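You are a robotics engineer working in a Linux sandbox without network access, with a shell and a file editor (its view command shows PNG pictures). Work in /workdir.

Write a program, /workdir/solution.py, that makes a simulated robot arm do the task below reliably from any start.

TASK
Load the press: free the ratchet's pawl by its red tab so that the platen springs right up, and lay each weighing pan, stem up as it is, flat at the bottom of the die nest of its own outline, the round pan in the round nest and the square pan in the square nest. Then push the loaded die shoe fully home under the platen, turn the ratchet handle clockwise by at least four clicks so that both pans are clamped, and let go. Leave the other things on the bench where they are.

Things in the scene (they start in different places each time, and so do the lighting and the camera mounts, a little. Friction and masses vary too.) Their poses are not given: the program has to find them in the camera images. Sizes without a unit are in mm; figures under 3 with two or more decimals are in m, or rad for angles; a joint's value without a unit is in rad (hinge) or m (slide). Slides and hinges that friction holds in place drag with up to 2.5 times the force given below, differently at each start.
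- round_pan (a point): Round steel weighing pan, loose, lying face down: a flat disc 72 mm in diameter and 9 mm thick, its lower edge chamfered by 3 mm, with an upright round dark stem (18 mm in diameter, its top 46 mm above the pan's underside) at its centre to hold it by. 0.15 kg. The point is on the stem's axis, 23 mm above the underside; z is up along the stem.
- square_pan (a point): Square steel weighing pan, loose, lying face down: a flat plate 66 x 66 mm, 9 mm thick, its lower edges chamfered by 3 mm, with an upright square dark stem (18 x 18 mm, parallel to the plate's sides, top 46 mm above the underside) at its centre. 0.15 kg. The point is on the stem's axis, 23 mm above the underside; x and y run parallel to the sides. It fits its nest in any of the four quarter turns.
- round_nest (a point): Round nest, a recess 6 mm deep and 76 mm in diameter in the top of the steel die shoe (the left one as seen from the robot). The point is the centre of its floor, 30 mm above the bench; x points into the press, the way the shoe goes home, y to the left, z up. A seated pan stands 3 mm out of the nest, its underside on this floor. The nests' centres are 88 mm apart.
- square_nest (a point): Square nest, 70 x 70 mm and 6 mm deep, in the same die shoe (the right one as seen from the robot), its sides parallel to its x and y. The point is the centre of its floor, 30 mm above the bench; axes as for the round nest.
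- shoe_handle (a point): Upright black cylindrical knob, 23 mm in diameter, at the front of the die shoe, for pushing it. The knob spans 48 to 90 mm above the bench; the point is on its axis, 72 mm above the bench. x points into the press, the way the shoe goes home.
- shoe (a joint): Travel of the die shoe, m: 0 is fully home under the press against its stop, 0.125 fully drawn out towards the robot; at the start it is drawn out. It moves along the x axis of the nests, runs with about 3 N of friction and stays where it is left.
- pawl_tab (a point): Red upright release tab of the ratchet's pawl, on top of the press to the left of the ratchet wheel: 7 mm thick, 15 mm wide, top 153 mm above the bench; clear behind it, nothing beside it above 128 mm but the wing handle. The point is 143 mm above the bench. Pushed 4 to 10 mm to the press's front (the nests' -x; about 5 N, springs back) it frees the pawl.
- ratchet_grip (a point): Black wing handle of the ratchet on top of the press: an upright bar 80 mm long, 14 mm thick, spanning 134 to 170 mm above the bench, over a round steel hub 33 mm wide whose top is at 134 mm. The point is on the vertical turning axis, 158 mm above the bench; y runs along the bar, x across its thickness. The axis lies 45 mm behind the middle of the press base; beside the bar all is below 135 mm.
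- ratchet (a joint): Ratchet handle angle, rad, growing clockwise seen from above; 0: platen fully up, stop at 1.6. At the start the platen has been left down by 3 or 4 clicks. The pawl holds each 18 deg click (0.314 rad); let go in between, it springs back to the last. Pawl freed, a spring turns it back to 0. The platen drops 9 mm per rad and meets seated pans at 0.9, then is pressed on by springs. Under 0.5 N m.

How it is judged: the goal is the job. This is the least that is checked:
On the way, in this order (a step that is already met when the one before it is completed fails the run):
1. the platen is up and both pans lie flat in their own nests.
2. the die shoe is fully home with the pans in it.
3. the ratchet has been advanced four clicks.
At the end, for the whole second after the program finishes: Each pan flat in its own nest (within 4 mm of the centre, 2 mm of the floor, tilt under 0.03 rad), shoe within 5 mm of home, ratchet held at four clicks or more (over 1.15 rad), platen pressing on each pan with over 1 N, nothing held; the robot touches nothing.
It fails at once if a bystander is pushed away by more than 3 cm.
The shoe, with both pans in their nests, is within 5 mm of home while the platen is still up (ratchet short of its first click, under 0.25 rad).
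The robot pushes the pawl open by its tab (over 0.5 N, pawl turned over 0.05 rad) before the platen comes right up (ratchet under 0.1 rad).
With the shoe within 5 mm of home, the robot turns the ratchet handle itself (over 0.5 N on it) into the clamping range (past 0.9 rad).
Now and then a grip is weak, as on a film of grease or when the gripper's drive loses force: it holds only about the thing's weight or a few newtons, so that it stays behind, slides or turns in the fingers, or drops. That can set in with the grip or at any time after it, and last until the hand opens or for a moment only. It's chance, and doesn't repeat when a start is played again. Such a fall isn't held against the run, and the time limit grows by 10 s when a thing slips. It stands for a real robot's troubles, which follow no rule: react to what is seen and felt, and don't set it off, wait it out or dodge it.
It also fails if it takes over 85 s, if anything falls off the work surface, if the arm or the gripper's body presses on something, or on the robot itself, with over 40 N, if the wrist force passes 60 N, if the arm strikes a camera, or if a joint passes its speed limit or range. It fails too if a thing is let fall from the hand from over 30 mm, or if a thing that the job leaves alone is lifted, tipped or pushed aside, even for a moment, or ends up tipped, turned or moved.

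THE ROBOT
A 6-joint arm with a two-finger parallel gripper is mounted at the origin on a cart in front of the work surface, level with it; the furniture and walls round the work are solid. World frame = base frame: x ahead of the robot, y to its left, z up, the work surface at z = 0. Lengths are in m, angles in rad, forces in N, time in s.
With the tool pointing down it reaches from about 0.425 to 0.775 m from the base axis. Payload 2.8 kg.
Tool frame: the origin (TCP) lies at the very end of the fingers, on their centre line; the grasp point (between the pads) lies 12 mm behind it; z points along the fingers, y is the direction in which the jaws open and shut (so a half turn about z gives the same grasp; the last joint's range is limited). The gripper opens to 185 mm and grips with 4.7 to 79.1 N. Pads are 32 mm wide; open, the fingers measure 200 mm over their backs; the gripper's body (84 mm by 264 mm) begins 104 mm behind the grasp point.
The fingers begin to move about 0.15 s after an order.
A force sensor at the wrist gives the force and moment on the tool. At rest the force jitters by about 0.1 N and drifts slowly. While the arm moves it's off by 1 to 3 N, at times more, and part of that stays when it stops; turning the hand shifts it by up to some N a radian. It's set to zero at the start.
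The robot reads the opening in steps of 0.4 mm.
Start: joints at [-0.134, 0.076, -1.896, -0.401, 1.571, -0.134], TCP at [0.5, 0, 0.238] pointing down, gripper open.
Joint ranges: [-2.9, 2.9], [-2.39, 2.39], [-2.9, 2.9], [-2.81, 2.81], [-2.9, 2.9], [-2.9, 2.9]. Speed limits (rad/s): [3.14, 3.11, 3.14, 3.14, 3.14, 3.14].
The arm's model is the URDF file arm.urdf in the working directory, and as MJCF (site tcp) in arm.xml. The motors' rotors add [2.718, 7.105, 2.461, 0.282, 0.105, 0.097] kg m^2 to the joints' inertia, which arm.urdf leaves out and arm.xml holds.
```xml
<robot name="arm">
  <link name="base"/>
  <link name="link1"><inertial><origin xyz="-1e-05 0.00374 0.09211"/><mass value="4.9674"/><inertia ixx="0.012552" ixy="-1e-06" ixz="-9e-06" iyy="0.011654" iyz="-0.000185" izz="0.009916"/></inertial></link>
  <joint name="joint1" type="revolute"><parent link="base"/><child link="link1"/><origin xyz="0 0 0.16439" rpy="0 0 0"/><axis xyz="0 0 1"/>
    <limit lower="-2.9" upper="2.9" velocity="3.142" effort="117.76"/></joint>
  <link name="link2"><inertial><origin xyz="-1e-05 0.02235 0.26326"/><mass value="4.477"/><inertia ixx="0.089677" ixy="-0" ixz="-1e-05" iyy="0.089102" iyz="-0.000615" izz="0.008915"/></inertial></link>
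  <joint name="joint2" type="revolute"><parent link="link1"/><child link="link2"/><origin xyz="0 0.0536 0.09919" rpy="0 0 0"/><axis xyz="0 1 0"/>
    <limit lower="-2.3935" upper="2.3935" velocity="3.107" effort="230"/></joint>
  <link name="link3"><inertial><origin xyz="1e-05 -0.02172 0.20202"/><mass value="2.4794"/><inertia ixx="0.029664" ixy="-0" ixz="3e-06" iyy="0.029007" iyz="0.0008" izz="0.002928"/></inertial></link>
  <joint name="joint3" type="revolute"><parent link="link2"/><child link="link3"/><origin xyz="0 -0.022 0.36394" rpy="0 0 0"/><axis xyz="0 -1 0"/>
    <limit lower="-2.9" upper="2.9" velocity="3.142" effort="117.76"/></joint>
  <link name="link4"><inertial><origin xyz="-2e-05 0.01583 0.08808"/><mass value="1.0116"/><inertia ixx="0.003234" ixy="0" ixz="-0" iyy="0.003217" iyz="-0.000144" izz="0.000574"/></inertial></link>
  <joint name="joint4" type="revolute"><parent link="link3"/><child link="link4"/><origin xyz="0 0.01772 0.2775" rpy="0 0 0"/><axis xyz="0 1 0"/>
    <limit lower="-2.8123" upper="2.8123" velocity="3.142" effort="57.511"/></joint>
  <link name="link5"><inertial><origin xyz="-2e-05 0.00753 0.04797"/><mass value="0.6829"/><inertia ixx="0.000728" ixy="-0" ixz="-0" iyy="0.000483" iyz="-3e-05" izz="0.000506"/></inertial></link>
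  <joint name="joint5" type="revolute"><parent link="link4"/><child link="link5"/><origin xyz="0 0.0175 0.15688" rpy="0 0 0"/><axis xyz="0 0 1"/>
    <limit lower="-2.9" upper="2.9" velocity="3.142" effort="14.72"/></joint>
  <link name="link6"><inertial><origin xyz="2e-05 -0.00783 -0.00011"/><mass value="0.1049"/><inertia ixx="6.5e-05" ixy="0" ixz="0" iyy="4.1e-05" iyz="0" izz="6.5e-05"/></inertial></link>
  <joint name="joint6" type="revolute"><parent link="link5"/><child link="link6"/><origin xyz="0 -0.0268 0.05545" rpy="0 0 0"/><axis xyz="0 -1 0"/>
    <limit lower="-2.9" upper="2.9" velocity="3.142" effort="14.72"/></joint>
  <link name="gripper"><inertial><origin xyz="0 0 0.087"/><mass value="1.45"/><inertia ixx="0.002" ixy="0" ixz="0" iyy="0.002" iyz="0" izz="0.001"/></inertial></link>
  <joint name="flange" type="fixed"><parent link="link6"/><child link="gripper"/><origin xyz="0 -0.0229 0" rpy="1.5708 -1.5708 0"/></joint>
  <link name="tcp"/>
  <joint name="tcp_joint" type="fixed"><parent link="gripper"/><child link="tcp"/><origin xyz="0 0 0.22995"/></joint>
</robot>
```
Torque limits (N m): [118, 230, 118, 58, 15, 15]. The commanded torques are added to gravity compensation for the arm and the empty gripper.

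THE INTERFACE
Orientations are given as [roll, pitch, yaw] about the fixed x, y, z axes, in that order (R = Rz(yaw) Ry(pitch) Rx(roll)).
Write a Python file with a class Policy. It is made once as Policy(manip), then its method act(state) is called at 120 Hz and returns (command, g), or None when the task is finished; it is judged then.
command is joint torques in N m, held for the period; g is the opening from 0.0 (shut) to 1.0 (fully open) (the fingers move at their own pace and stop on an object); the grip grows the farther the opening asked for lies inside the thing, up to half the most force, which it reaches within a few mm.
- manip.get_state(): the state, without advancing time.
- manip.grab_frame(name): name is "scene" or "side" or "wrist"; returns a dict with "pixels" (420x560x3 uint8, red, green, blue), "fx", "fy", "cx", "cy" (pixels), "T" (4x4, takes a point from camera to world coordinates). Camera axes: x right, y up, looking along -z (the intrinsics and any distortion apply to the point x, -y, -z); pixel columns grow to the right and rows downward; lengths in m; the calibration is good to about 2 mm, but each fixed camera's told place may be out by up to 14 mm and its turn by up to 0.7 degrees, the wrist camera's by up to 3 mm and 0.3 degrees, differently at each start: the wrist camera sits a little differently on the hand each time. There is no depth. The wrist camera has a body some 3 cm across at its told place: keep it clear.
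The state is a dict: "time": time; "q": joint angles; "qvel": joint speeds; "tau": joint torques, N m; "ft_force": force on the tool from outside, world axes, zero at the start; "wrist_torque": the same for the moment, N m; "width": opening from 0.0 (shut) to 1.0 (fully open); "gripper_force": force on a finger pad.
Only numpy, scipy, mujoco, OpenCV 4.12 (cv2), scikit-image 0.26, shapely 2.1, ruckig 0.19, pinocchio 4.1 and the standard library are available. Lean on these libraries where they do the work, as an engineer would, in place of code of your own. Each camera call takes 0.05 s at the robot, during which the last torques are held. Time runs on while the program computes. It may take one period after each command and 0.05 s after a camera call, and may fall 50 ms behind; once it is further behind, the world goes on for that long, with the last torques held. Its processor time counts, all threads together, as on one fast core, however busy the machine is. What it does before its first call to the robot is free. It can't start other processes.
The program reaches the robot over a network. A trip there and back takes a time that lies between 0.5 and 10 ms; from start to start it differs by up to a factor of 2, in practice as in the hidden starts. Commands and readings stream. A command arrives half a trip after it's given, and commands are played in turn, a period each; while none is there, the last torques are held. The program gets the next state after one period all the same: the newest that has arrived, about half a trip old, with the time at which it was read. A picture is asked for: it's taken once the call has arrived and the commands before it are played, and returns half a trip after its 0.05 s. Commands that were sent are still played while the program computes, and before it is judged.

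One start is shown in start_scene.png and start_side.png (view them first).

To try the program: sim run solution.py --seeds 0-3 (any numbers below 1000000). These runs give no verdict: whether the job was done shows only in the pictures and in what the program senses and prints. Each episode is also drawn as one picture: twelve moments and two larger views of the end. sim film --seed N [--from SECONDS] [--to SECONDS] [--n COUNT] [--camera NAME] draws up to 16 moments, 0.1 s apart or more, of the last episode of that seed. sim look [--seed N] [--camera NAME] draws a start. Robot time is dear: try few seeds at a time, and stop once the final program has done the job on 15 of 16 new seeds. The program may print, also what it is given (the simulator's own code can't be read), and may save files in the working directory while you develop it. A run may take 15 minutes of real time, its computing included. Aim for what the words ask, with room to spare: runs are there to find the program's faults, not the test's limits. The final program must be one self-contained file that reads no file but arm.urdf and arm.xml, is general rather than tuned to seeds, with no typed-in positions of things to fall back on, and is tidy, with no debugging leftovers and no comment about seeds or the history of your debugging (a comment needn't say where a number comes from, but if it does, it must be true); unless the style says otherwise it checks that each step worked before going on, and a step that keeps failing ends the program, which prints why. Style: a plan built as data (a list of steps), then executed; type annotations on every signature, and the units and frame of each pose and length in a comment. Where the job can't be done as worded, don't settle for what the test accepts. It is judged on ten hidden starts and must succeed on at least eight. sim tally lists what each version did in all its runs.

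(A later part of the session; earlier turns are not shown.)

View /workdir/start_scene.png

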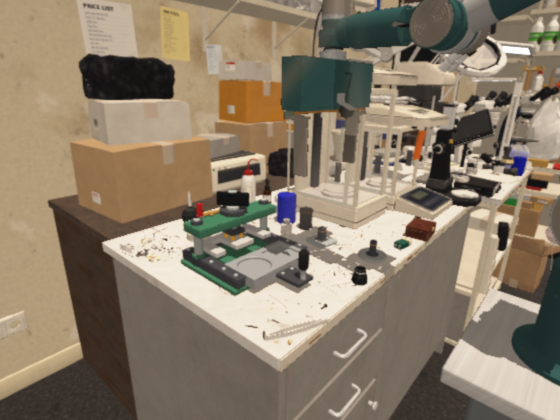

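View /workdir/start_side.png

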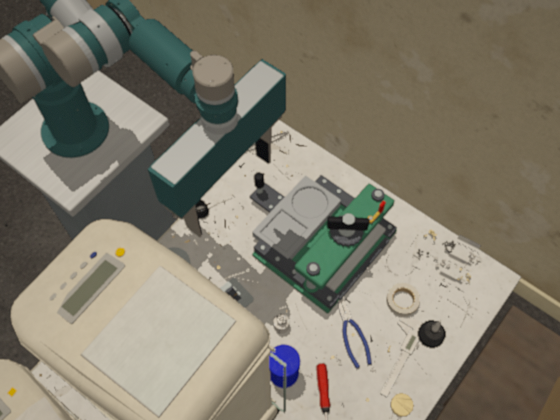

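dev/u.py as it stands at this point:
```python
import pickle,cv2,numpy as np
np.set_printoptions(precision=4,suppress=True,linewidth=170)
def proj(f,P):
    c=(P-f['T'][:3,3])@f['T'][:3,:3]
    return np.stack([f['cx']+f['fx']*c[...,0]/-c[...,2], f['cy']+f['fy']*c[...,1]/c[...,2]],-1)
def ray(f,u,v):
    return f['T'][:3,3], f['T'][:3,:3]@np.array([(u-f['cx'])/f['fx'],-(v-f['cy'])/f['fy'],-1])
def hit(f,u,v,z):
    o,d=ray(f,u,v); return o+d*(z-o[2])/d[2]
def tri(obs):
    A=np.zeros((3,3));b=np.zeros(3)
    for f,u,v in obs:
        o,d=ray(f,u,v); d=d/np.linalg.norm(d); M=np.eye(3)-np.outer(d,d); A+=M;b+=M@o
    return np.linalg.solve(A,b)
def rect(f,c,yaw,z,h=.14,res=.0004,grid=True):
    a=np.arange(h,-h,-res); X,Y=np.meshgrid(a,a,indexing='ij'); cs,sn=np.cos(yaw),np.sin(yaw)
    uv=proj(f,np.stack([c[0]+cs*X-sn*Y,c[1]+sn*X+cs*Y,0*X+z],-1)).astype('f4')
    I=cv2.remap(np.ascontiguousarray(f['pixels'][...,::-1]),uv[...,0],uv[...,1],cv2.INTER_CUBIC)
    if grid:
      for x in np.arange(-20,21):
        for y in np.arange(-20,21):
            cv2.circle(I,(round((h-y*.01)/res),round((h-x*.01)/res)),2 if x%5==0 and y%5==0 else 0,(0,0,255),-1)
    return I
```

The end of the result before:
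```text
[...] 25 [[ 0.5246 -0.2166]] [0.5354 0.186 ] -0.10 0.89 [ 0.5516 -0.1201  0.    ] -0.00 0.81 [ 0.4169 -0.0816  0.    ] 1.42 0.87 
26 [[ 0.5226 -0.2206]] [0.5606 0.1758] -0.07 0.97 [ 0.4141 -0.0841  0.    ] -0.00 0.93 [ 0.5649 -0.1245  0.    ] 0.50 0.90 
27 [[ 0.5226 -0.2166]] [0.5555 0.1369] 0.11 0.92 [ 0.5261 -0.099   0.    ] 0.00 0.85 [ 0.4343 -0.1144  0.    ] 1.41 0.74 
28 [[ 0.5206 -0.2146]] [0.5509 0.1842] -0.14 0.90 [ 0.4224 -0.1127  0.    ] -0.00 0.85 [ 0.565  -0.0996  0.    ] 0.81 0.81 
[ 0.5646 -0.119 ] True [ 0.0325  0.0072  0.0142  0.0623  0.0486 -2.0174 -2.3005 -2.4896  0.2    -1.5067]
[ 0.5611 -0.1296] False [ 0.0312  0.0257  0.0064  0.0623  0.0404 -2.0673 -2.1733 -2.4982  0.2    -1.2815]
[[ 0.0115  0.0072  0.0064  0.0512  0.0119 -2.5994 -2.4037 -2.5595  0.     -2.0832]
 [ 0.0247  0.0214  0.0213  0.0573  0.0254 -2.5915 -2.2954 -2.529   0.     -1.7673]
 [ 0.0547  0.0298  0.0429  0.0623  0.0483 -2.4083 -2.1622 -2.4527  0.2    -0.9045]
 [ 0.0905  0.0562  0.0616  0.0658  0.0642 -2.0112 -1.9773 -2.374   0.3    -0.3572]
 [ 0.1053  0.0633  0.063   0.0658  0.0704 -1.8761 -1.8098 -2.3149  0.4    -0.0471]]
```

```bash
cd /workdir; cat > dev/tail.py <<'E'


import pickle, os
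_P = Policy
_shots = []
_init = Shot.__init__
def _new(self, frame, tool, opening, mount):
    _init(self, frame, tool, opening, mount); _shots.append((frame, tool, opening, mount))
Shot.__init__ = _new
class Policy(_P):
    def __init__(s, manip):
        s.arm = Arm(manip.get_state()); s.job = Job(manip, s.arm); s.routine = execute(PLAN, s.job); s.log = []
    def act(s, st):
        r = _P.act(s, st); a = s.arm
        if r is None or st['time'] > 84:
            name = 'dev/run_%d.pkl' % (abs(s.job.press[0, 3]) * 1e6); print(name)
            pickle.dump((_shots, np.array(s.log), s.job.press, s.job.mount_error), open(name, 'wb')); return None
        s.log.append(np.r_[st['time'], a.tool[:3, 3], a.target[:3, 3], st['ft_force'], st['wrist_torque'], a.width, st['gripper_force'], yaw_of(a.tool), st['qvel'], r[0], a.q - st['q']])
        return r
E
cat solution.py dev/tail.py > dev/dbg.py; sim run dev/dbg.py --seeds 0
```

```text
seed 0: ran (51.06 s, 1.57 s of it while the program computed)
  peaks (forces smoothed over 0.04 s; joint_speed as a share of its limit): {'wrist_N': 20.88, 'joint_speed': 0.75}
  printed:
      5.5 s  find the press and the pans: done, shoe 119.0 mm out, ratchet at 1.24 rad
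     10.3 s  free the pawl: done, ratchet at 0.00 rad
     19.3 s  load the round pan: done, 0.1 mm off centre
     23.5 s  load the square pan: failed, the square pan slipped out of the fingers
     35.5 s  load the square pan: done, 0.7 mm off centre
     41.1 s  push the shoe home: done, shoe -0.0 mm out
     49.5 s  clamp the pans: done, ratchet at 1.24 rad
    dev/run_670008.pkl
seed 0 drawn, picture: /workdir/pics/film_2_0.png
1 run
```

View /workdir/pics/film_2_0.png

```bash
cd /workdir; cat > dev/l.py <<'E'
import sys
from u import *
sh,L,press,m=pickle.load(open(sys.argv[1],'rb'))
I=[s[0]['pixels'][:335,:,::-1] for s in sh];I+=[I[0]*0]*(-len(I)%4)
cv2.imwrite('dev/a.png',cv2.resize(np.vstack([np.hstack(I[i:i+4]) for i in range(0,len(I),4)]),None,fx=.85,fy=.85,interpolation=3))
for a in sys.argv[2:]:
    t0,t1,k=map(float,a.split(','));print()
    for r in L[(L[:,0]>t0)&(L[:,0]<t1)][::int(k)]:
        print('%.2f'%r[0],((r[1:4]-press[:3,3])@press[:3,:3]*1e3).round(1),((r[4:7]-r[1:4])*1e3).round(1),'F',(r[7:10]@press[:3,:3]).round(1),'%.2f w%.1f g%.1f y%.2f'%(r[12],r[13]*1e3,r[14],r[15]))
E
python dev/l.py dev/run_670008.pkl 7.1,9.8,12 13.2,18.6,14 21.8,23.5,6 39,40.5,12 44.5,48.7,16
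```

View /workdir/dev/a.png

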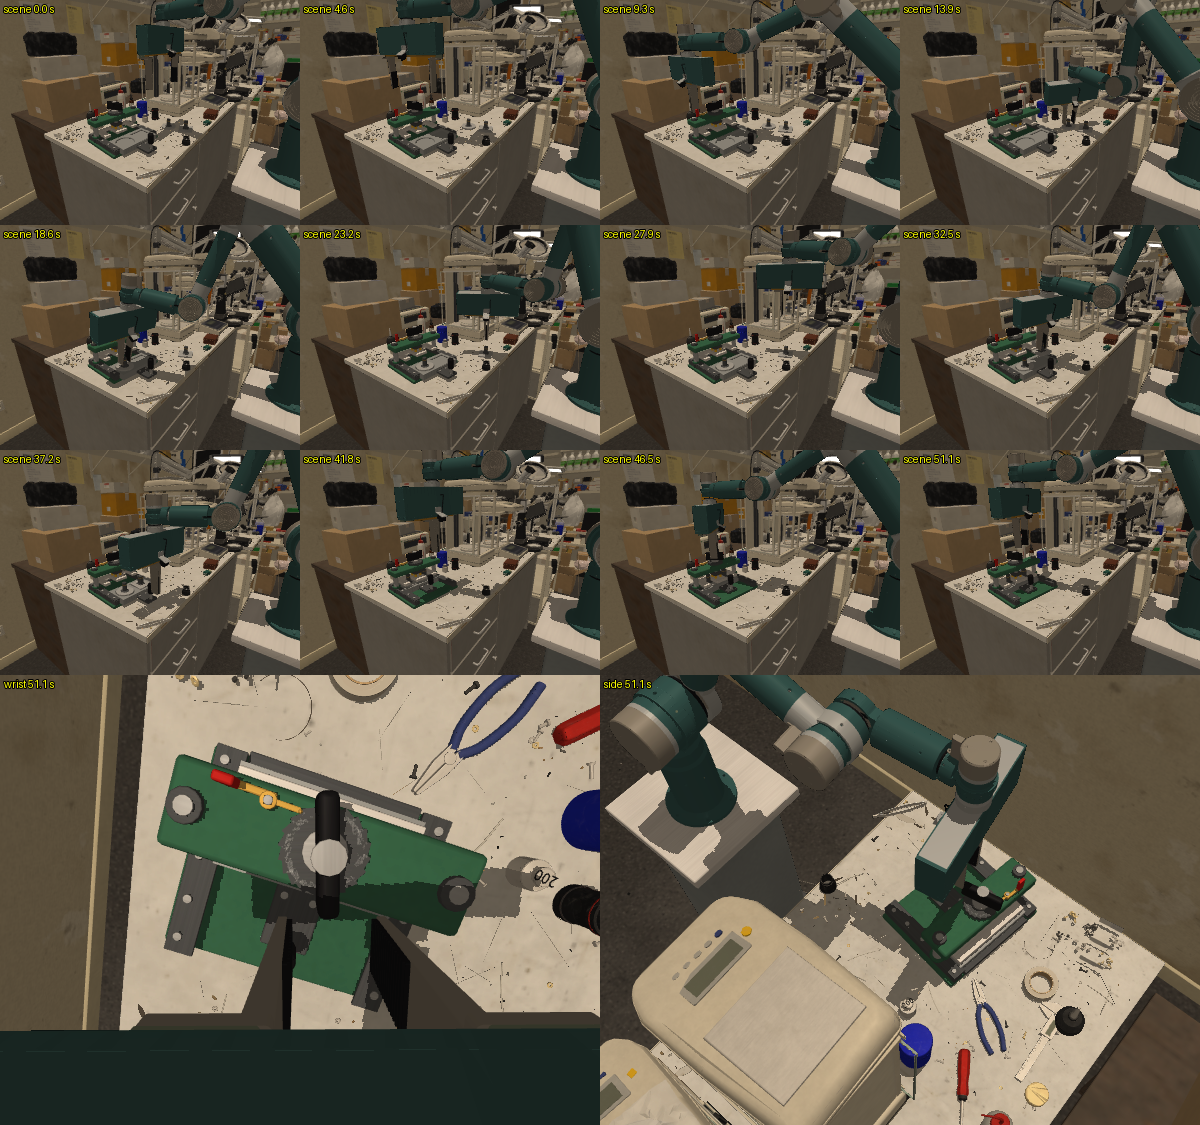

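```text

7.11 [ 44.3  77.9 146.9] [0.2 0.1 0.4] F [-0.1  0.2 -0.2] -0.00 w0.4 g0.0 y-1.72
7.21 [ 44.5  78.  137.6] [-0.   0.   0.2] F [ 0.1 -0.3 -1. ] 0.00 w0.4 g0.0 y-1.72
7.31 [ 44.8  78.1 136.2] [-0.3 -0.  -0.2] F [ 0.7 -0.4  0.3] -0.00 w0.4 g0.0 y-1.72
7.41 [ 44.7  78.1 136.2] [-0.3 -0.  -0.2] F [ 0.3 -0.5  0. ] -0.03 w0.4 g0.0 y-1.72
7.51 [ 44.2  78.1 135.6] [-0.1 -0.   0.4] F [ 0.5 -0.3 -0.6] 0.01 w0.4 g0.0 y-1.72
7.61 [ 43.2  78.2 135.7] [-0.1 -0.2  0.3] F [ 0.7 -0.1  0. ] 0.00 w0.4 g0.0 y-1.72
7.71 [ 41.3  78.3 135.9] [-0.1 -0.3  0.1] F [ 0.4 -0.3  0. ] 0.01 w0.4 g0.0 y-1.72
7.81 [ 38.8  78.3 136. ] [ 0.  -0.3  0. ] F [ 1.  -0.2 -0.4] -0.02 w0.4 g0.0 y-1.71
7.91 [ 36.4  78.4 136.1] [-0.4 -0.3 -0.1] F [ 5.1  3.1 -3. ] 0.00 w0.4 g2.4 y-1.71
8.01 [ 33.6  78.4 136.3] [-0.4 -0.3 -0.3] F [1.3 0.1 0.1] -0.00 w0.4 g0.6 y-1.71
8.11 [ 31.1  78.1 136.2] [-0.1 -0.1 -0.2] F [1.8 0.9 0.6] 0.01 w0.4 g0.7 y-1.71
8.21 [ 29.6  78.  136.1] [-0.1 -0.  -0.1] F [1.2 0.8 0.9] -0.01 w0.4 g0.7 y-1.71
8.31 [ 28.8  77.9 136.1] [-0.1  0.1 -0.1] F [1.8 0.4 0.7] -0.00 w0.4 g0.7 y-1.71
8.41 [ 28.6  77.8 136. ] [-0.1  0.2  0. ] F [1.7 0.3 1.2] 0.02 w0.4 g0.7 y-1.71
8.51 [ 28.6  77.8 136. ] [-0.1  0.2  0. ] F [1.7 0.5 1. ] 0.00 w0.4 g0.7 y-1.71
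8.61 [ 28.6  77.8 136. ] [-0.1  0.2  0. ] F [1.7 0.3 1.2] -0.01 w0.4 g0.7 y-1.71
8.71 [ 28.6  77.9 136. ] [-0.   0.1  0. ] F [ 1.9 -0.3  1.3] 0.01 w0.4 g0.7 y-1.71
8.81 [ 28.5  77.9 136. ] [-0.   0.1  0. ] F [ 1.9 -0.5  1.2] -0.00 w0.4 g0.7 y-1.72
8.91 [ 28.5  77.9 136. ] [-0.   0.1  0. ] F [ 1.8 -0.5  1.2] 0.01 w0.4 g0.7 y-1.72
9.01 [ 28.5  77.9 136. ] [-0.   0.1  0. ] F [ 1.9 -0.3  1.1] 0.00 w0.4 g0.7 y-1.72
9.11 [ 28.5  77.9 136. ] [-0.   0.1  0. ] F [ 1.8 -0.5  1.1] 0.02 w0.4 g0.7 y-1.72
9.21 [ 28.5  77.9 136. ] [0.1 0.  0. ] F [ 1.7 -1.   1. ] -0.00 w0.4 g0.7 y-1.72
9.31 [ 31.6  78.8 136.4] [ 0.2 -0.8 -0.4] F [ 0.3 -1.4 -0.1] 0.01 w0.4 g0.5 y-1.72
9.41 [ 38.9  78.8 136.2] [-0.  -0.8 -0.2] F [ 0.3 -0.6  0.8] -0.01 w0.4 g0.0 y-1.72
9.51 [ 43.9  78.5 136.1] [-0.  -0.5 -0.1] F [ 1.1 -0.3 -0.3] -0.00 w0.4 g0.0 y-1.72
9.61 [ 44.3  78.4 136. ] [ 0.2 -0.4 -0. ] F [ 0.9 -1.   0.3] -0.00 w0.4 g0.0 y-1.72
9.71 [ 44.3  78.4 137.5] [ 0.1 -0.5  1.2] F [ 0.  -0.6 -4. ] -0.01 w0.4 g0.0 y-1.72

13.21 [-109.1 -244.1   52.9] [0.3 0.4 0.3] F [ 0.7 -0.4  0.2] -0.00 w44.0 g0.0 y-0.53
13.32 [-109.  -243.8   37.5] [0.1 0.2 0.1] F [ 0.9 -0.4 -0.7] 0.02 w44.0 g0.0 y-0.53
13.44 [-108.7 -243.7   26.9] [-0.1  0.2 -0.1] F [-0.4  0.7  0.1] 0.00 w44.0 g0.0 y-0.53
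13.56 [-108.8 -243.7   21.9] [-0.   0.2 -0.1] F [-0.   0.  -0.4] -0.00 w44.0 g0.0 y-0.53
13.68 [-108.8 -243.7   21.2] [-0.   0.2 -0.2] F [ 0.3 -0.3  0.3] 0.01 w44.0 g0.0 y-0.53
13.79 [-108.8 -243.5   21.2] [-0.   0.1 -0.2] F [ 0.2 -0.1 -0. ] -0.00 w44.0 g0.0 y-0.53
13.91 [-108.8 -243.5   21.2] [-0.   0.1 -0.2] F [ 0.3 -0.1  0.3] 0.01 w43.3 g0.0 y-0.53
14.03 [-108.8 -243.5   21.2] [-0.   0.1 -0.2] F [ 0.4 -0.1  0.1] 0.00 w26.5 g0.0 y-0.53
14.14 [-108.8 -243.5   21.2] [-0.   0.1 -0.2] F [ 0.4 -0.1 -0.2] 0.01 w17.2 g39.6 y-0.53
14.26 [-108.9 -243.4   21.2] [ 0.  -0.1  0.2] F [ 0.1  0.  -2.8] 0.01 w17.2 g39.6 y-0.53
14.38 [-108.9 -243.4   26.3] [-0.  -0.1  0.4] F [ 0.5 -0.8 -2.5] -0.01 w17.2 g39.5 y-0.53
14.49 [-108.8 -243.4   39. ] [-0.1 -0.   0. ] F [-0.3  0.6 -2.3] -0.01 w17.2 g39.5 y-0.53
14.61 [-108.4 -243.5   56.2] [-0.4  0.1 -0.4] F [ 0.5 -0.6 -1.2] 0.00 w17.2 g39.6 y-0.53
14.72 [-108.6 -243.4   72.4] [-0.2 -0.  -0.3] F [ 0.1 -1.  -0.9] 0.01 w17.2 g39.5 y-0.53
14.84 [-108.9 -243.4   83.2] [ 0.  -0.1 -0.1] F [-0.3  0.2 -1.5] -0.01 w17.2 g39.5 y-0.53
14.96 [-109.1 -243.4   86.6] [ 0.2 -0.1  0.2] F [ 0.2  0.1 -1.2] 0.01 w17.2 g39.6 y-0.53
15.07 [-109.2 -243.4   86.6] [ 0.3 -0.1  0.4] F [ 0.2  0.1 -1.9] -0.00 w17.2 g39.5 y-0.53
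15.19 [-109.2 -243.4   86.7] [ 0.3 -0.1  0.3] F [ 0.2  0.2 -1.9] 0.00 w17.2 g39.5 y-0.53
15.38 [-109.1 -241.4   86.7] [ 0.1 -0.5  0.3] F [ 0.7 -1.  -1.7] -0.02 w17.2 g39.6 y-0.53
15.49 [-109.  -232.5   86.9] [-0.2 -0.5  0.1] F [-0.2 -1.7 -0.9] -0.03 w17.2 g39.6 y-0.52
15.61 [-109.6 -213.    86.8] [-0.2 -0.9  0.2] F [ 1.8 -1.9 -1.7] -0.03 w17.2 g39.6 y-0.49
15.72 [-110.3 -183.4   87.5] [-0.3 -0.9 -0.5] F [ 2.  -0.9 -0.8] -0.03 w17.2 g39.5 y-0.45
15.84 [-111.4 -145.9   87.5] [-0.1 -0.5 -0.5] F [ 1.3  0.6 -2. ] -0.03 w17.2 g39.5 y-0.40
15.96 [-112.7 -103.3   87.3] [ 0.  -0.4 -0.3] F [ 0.6  0.9 -3.1] -0.00 w17.2 g39.5 y-0.34
16.07 [-113.9  -60.2   87.2] [ 0.  -0.4 -0.2] F [ 1.5 -0.2 -1.2] -0.01 w17.2 g39.5 y-0.28
16.19 [-114.9  -21.1   87.1] [ 0.  -0.3 -0.1] F [ 1.   0.8 -2.7] 0.03 w17.2 g39.5 y-0.23
16.31 [-115.7   10.1   87. ] [ 0.  -0.3 -0. ] F [ 0.3  0.1 -1.6] 0.04 w17.2 g39.5 y-0.19
16.43 [-116.3   31.2   87. ] [ 0.  -0.3  0. ] F [-1.  -0.6 -1.2] 0.03 w17.2 g39.5 y-0.16
16.54 [-116.5   41.7   87. ] [ 0.  -0.4  0. ] F [-0.4  1.1 -1.8] 0.03 w17.2 g39.5 y-0.15
16.66 [-116.6   44.2   87. ] [ 0.  -0.2 -0. ] F [ 0.   0.4 -1.3] 0.01 w17.2 g39.5 y-0.14
16.77 [-116.6   44.1   87. ] [ 0.  -0.2 -0. ] F [-0.   0.1 -1.6] -0.00 w17.2 g39.5 y-0.14
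16.95 [-116.6   44.1   87. ] [ 0.  -0.2 -0. ] F [ 0.1  0.  -1.8] -0.01 w17.2 g39.6 y-0.14
17.07 [-117.    44.    84.3] [ 0.4 -0.1  0.4] F [-0.1 -0.3 -1.7] 0.03 w17.2 g39.8 y-0.14
17.18 [-117.    44.    77.7] [ 0.4 -0.1  0.5] F [-0.6  0.4 -1.4] -0.00 w17.2 g39.6 y-0.14
17.30 [-116.9   44.    69.2] [ 0.3 -0.1  0.4] F [-0.9  0.1 -2. ] 0.01 w17.2 g39.5 y-0.14
17.42 [-116.6   43.9   63. ] [0.1 0.  0.2] F [-0.1 -0.3 -3.3] -0.01 w17.2 g39.5 y-0.14
17.53 [-116.3   44.    61.4] [-0.2 -0.1 -0.2] F [ 0.1  0.1 -2.6] 0.00 w17.2 g39.6 y-0.14
17.65 [-116.3   44.    61.4] [-0.2 -0.1 -0.2] F [-0.2 -0.3 -2.2] 0.01 w17.2 g39.5 y-0.14
17.77 [-116.3   44.    61.4] [-0.2 -0.1 -0.3] F [-0.2 -0.2 -1.4] 0.01 w17.2 g39.5 y-0.14
17.88 [-116.3   44.    60.5] [-0.2 -0.  -0. ] F [ 0.2  0.3 -1.8] 0.00 w17.2 g39.6 y-0.14
18.00 [-116.4   44.    59.3] [-0.1 -0.  -0. ] F [ 0.   0.5 -1.5] -0.01 w17.2 g39.5 y-0.14
18.12 [-116.5   44.    57.6] [-0. -0. -0.] F [ 0.1  0.3 -1.6] -0.01 w17.2 g39.6 y-0.14
18.23 [-116.5   43.9   55.4] [0. 0. 0.] F [-0.2 -0.7 -1.9] 0.01 w17.2 g39.6 y-0.14
18.35 [-116.    44.2   55. ] [-0.5 -0.1 -0.6] F [1.4 0.8 0.7] 0.03 w17.2 g39.5 y-0.14
18.47 [-116.1   44.1   54.9] [-0.5 -0.1 -0.4] F [ 0.3 -0.3 -1.8] 0.01 w17.2 g39.6 y-0.14
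18.58 [-116.1   44.1   54.9] [-0.5 -0.1 -0.5] F [-0.3 -0.1 -0.1] -0.00 w23.5 g0.0 y-0.14

21.81 [-194.2 -276.    23.8] [-0.3  0.2 -0.1] F [ 0.5 -0.1 -0.7] 0.00 w44.0 g0.0 y-1.21
21.86 [-194.1 -276.    22.2] [-0.4  0.2 -0.2] F [ 0.9 -0.4  0.1] 0.00 w44.0 g0.0 y-1.21
21.91 [-194.  -276.    21.5] [-0.4  0.2 -0.3] F [ 0.5 -0.3  0.4] -0.01 w44.0 g0.0 y-1.21
21.96 [-194.  -276.    21.3] [-0.4  0.2 -0.3] F [0.5 0.  0. ] -0.00 w44.0 g0.0 y-1.21
22.01 [-194.  -276.    21.3] [-0.4  0.2 -0.3] F [ 0.4 -0.1  0.3] -0.01 w44.0 g0.0 y-1.21
22.06 [-194.  -276.    21.3] [-0.4  0.2 -0.3] F [ 0.4 -0.1  0.4] -0.02 w44.0 g0.0 y-1.21
22.11 [-194.  -276.    21.4] [-0.4  0.3 -0.4] F [ 0.5 -0.2  0.2] -0.00 w44.0 g0.0 y-1.21
22.16 [-194.  -276.    21.3] [-0.4  0.3 -0.3] F [ 0.3 -0.1  0.3] 0.01 w44.0 g0.0 y-1.21
22.21 [-194.  -275.9   21.3] [-0.5  0.1 -0.3] F [ 0.6 -0.3  0.1] -0.00 w43.6 g0.0 y-1.21
22.26 [-194.  -275.9   21.3] [-0.5  0.1 -0.3] F [ 0.5 -0.1  0.2] -0.01 w38.8 g0.0 y-1.21
22.31 [-194.  -275.9   21.3] [-0.5  0.1 -0.3] F [ 0.4 -0.2  0.1] 0.00 w30.9 g0.0 y-1.21
22.36 [-194.  -275.9   21.3] [-0.5  0.1 -0.3] F [ 0.3 -0.1  0.4] 0.01 w22.0 g0.0 y-1.21
22.41 [-194.  -275.9   21.3] [-0.4  0.1 -0.3] F [ 0.2  0.1 -0.1] -0.01 w17.9 g39.5 y-1.21
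22.46 [-194.  -275.9   21.3] [-0.4  0.2 -0.3] F [ 0.5  0.  -0.5] 0.01 w17.9 g39.5 y-1.21
22.51 [-194.  -275.9   21.3] [-0.4  0.2 -0.3] F [ 0.4  0.  -0.3] 0.02 w17.9 g39.5 y-1.21
22.56 [-194.1 -275.9   21.4] [-0.4  0.1 -0.1] F [ 0.7 -0.4 -1.3] -0.00 w17.9 g39.5 y-1.21
22.61 [-194.4 -275.8   22.1] [-0.1  0.   0.4] F [-0.8 -0.5 -1.9] 0.01 w17.9 g16.7 y-1.21
22.66 [-194.5 -275.8   24.6] [-0.   0.   0.3] F [ 0.1 -0.3 -0.9] -0.01 w17.9 g5.5 y-1.21
22.71 [-194.6 -275.8   28.6] [ 0.1 -0.   0.1] F [ 1.2  0.1 -0.8] 0.02 w17.9 g4.7 y-1.21
22.76 [-194.8 -275.8   33.8] [ 0.3 -0.1  0.1] F [-0.2 -0.3 -0.4] 0.01 w17.9 g4.6 y-1.21
22.81 [-194.8 -275.7   40.2] [ 0.3 -0.1 -0. ] F [-0.2 -0.4 -1.6] -0.02 w17.9 g4.6 y-1.21
22.86 [-194.7 -275.7   47.3] [ 0.2 -0.2 -0.1] F [ 1.6  0.6 -1.3] 0.01 w15.7 g0.1 y-1.21
22.91 [-194.5 -275.7   54.9] [ 0.  -0.1 -0.2] F [-0.3  0.2  1.5] 0.00 w5.6 g0.0 y-1.21
22.96 [-194.4 -275.7   62.3] [-0.1 -0.1 -0.3] F [-1.2  0.3 -0.6] -0.00 w1.9 g0.0 y-1.21
23.01 [-194.4 -275.7   69.2] [-0.1 -0.1 -0.3] F [-0.9  0.6  0.5] 0.00 w0.7 g0.0 y-1.21
23.06 [-194.5 -275.7   75.3] [ 0.  -0.1 -0.2] F [-0.6 -0.9  1.6] -0.01 w0.4 g0.0 y-1.21
23.11 [-194.6 -275.7   80.1] [ 0.1 -0.1 -0.1] F [-0.4  0.2  1.1] 0.02 w0.4 g0.0 y-1.21
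23.16 [-194.7 -275.7   83.6] [ 0.2 -0.2  0. ] F [-0.4  0.3  0.9] 0.00 w0.4 g0.0 y-1.21
23.21 [-194.8 -275.7   85.6] [ 0.3 -0.2  0.2] F [-0.1  0.2  0.7] 0.00 w0.4 g0.0 y-1.21
23.26 [-194.8 -275.6   86.5] [ 0.3 -0.2  0.3] F [ 0.3 -0.2  0.7] 0.01 w0.4 g0.0 y-1.21
23.31 [-194.9 -275.6   86.6] [ 0.4 -0.2  0.4] F [ 0.2  0.2 -0.3] -0.00 w0.4 g0.0 y-1.21
23.36 [-194.9 -275.6   86.6] [ 0.4 -0.2  0.4] F [ 0.3 -0.1 -0.1] -0.00 w0.4 g0.0 y-1.21
23.41 [-194.9 -275.6   86.6] [ 0.4 -0.2  0.4] F [ 0.1 -0.1 -0. ] 0.00 w0.4 g0.0 y-1.21
23.46 [-194.8 -275.6   86.6] [ 0.3 -0.2  0.4] F [ 0.3 -0.1  0.1] -0.01 w0.4 g0.0 y-1.21

39.01 [-139.7    0.3   60. ] [-0.  -0.3 -0. ] F [-5.   3.7  2.9] 0.04 w0.4 g2.7 y-0.15
39.11 [-138.7    0.3   60. ] [ 0.  -0.4 -0. ] F [-5.1  2.4  2.3] 0.02 w0.4 g2.5 y-0.15
39.21 [-138.7    0.4   60. ] [ 0.1 -0.4 -0. ] F [-4.5  2.   1.6] 0.02 w0.4 g2.2 y-0.15
39.31 [-138.7    0.4   60. ] [ 0.1 -0.4 -0. ] F [-4.4  2.1  1.5] 0.02 w0.4 g2.1 y-0.15
39.41 [-138.7    0.4   60. ] [ 0.2 -0.4 -0. ] F [-4.5  2.   1.3] 0.02 w0.4 g2.1 y-0.15
39.51 [-138.3    0.3   60.1] [ 0.1 -0.4 -0.1] F [-5.7  2.3  0.9] 0.03 w0.4 g2.6 y-0.15
39.61 [-137.7    0.3   60. ] [-0.  -0.3 -0. ] F [-5.4  3.2  2.6] 0.05 w0.4 g2.7 y-0.15
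39.71 [-136.9    0.3   60. ] [-0.1 -0.3 -0. ] F [-4.2  3.5  2.6] 0.04 w0.4 g2.4 y-0.15
39.81 [-135.9    0.3   60. ] [-0.  -0.3  0. ] F [-5.9  3.4  3.2] 0.07 w0.4 g2.8 y-0.14
39.91 [-134.7    0.3   60. ] [-0.1 -0.3 -0. ] F [-4.9  4.1  3.6] 0.05 w0.4 g2.7 y-0.15
40.01 [-133.4    0.3   60. ] [-0.  -0.3  0. ] F [-5.   4.1  3. ] 0.06 w0.4 g2.6 y-0.14
40.11 [-131.9    0.3   60. ] [ 0.  -0.3 -0. ] F [-5.2  4.1  2.8] 0.06 w0.4 g2.7 y-0.15
40.21 [-131.7    0.3   59.7] [ 0.5 -0.4  0.3] F [-14.7   3.1  14.8] 0.05 w0.4 g7.4 y-0.14
40.31 [-134.8   -1.4   59.6] [-0.8  1.5  0.4] F [ 3.  -0.2 -0.6] -0.01 w0.4 g0.0 y-0.14
40.41 [-146.    -1.3   59.7] [0.6 1.3 0.3] F [-3.9  0.9  0.4] -0.01 w0.4 g0.0 y-0.14

44.51 [  0.3  -0.2 143.2] [-0.2  0.2 -0.2] F [-0.4 -0.  -0.1] -0.00 w44.0 g0.0 y1.43
44.64 [  0.2  -0.1 143.2] [-0.2  0.1 -0.2] F [-0.5 -0.4  0.1] -0.01 w44.0 g0.0 y1.43
44.77 [  0.2  -0.  143.2] [-0.2  0.1 -0.2] F [-0.8 -0.3  0.1] 0.01 w41.8 g0.0 y1.43
44.91 [  0.2  -0.  143.2] [-0.2  0.1 -0.2] F [-0.5 -0.1  0.2] -0.01 w20.5 g0.0 y1.43
45.04 [  0.1  -0.  143.2] [-0.1  0.  -0.2] F [-8.7 -3.7  6.3] 0.02 w13.8 g39.6 y1.43
45.17 [  0.1   0.  143.2] [-0.1  0.  -0.2] F [-8.9 -4.1  6.8] 0.14 w13.8 g39.6 y1.42
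45.31 [  0.1  -0.  143.2] [-0.1  0.  -0.2] F [-9.1 -3.5  6.4] 0.14 w13.8 g39.6 y1.42
45.44 [  0.1  -0.  143.2] [-0.1  0.  -0.2] F [-9.1 -4.2  6.3] 0.19 w13.8 g39.6 y1.39
45.58 [  0.1  -0.  143.2] [-0.1  0.  -0.2] F [-8.9 -4.6  6.6] 0.20 w13.8 g39.6 y1.35
45.71 [  0.1  -0.  143.2] [-0.1  0.  -0.2] F [-9.7 -3.7  7.3] 0.22 w13.8 g39.6 y1.28
45.84 [  0.1  -0.  143.2] [-0.1  0.  -0.2] F [-9.2 -4.3  7.1] 0.23 w13.8 g39.6 y1.19
45.98 [  0.1  -0.  143.2] [-0.1  0.  -0.2] F [-9.1 -4.2  6.5] 0.23 w13.8 g39.6 y1.08
46.11 [  0.1  -0.  143.2] [-0.1  0.  -0.2] F [-10.4  -4.8   7.2] 0.23 w13.8 g39.6 y0.96
46.24 [  0.1  -0.  143.2] [-0.1  0.  -0.2] F [-10.9  -5.    9.4] 0.26 w13.8 g39.6 y0.83
46.38 [  0.1   0.  143.2] [-0.2  0.  -0.2] F [-11.9  -3.9   9.1] 0.24 w13.8 g39.6 y0.69
46.51 [  0.1  -0.  143.2] [-0.2  0.  -0.2] F [-11.4  -3.    9.2] 0.24 w13.8 g39.6 y0.56
46.64 [  0.1   0.  143.1] [-0.2  0.  -0.1] F [-11.1  -4.2  11.3] 0.36 w13.8 g39.6 y0.43
46.77 [  0.    0.  143.1] [-0.3 -0.  -0.1] F [-10.3  -4.2  12.4] 0.35 w13.8 g39.6 y0.31
46.91 [  0.    0.  143.1] [-0.3 -0.  -0.1] F [-9.4 -3.7 12.7] 0.34 w13.8 g39.6 y0.21
47.04 [  0.    0.  143.1] [-0.3 -0.  -0.1] F [-9.4 -5.2 12.6] 0.30 w13.8 g39.6 y0.12
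47.17 [  0.    0.  143.1] [-0.3 -0.  -0.1] F [-9.3 -5.  12.3] 0.34 w13.8 g39.6 y0.06
47.31 [  0.    0.  143.1] [-0.3 -0.  -0.1] F [-7.6 -4.  13.5] 0.33 w13.8 g39.6 y0.02
47.44 [  0.    0.  143.1] [-0.2 -0.  -0.1] F [-8.  -4.2 13.6] 0.34 w13.8 g39.6 y0.00
47.58 [  0.    0.  143.1] [-0.2 -0.  -0.1] F [-6.8 -4.  14.6] 0.33 w13.8 g39.6 y-0.00
47.71 [  0.    0.  143.1] [-0.2 -0.  -0.1] F [-6.9 -3.9 14.5] 0.33 w13.8 g39.6 y-0.00
47.84 [  0.    0.  143.1] [-0.2 -0.  -0.1] F [-6.3 -3.2 14.2] 0.26 w13.8 g39.6 y0.04
47.98 [ -0.    0.  143.1] [-0.1 -0.  -0.1] F [-5.1 -3.4 15.3] 0.28 w13.8 g39.6 y0.11
48.11 [ -0.    0.  143.1] [-0.1 -0.  -0.1] F [-4.8 -3.5 15.5] 0.29 w13.8 g39.6 y0.11
48.24 [ -0.2  -0.  142.7] [ 0.1 -0.   0.3] F [ 1.5 -1.1 -0. ] 0.09 w16.0 g2.0 y0.11
48.38 [ -0.2   0.1 142.7] [ 0.1 -0.1  0.3] F [-0.1  0.2  0.2] 0.01 w37.3 g0.0 y0.11
48.51 [ -1.3  -0.2 143.4] [ 1.2 -0.   2.4] F [-0.9 -0.6 -3.4] 0.01 w43.6 g0.0 y0.11
48.64 [ -0.7  -0.  169.2] [ 0.5 -0.1  0.7] F [ 1.4 -2.9 -0.1] -0.01 w44.0 g0.0 y0.11
```

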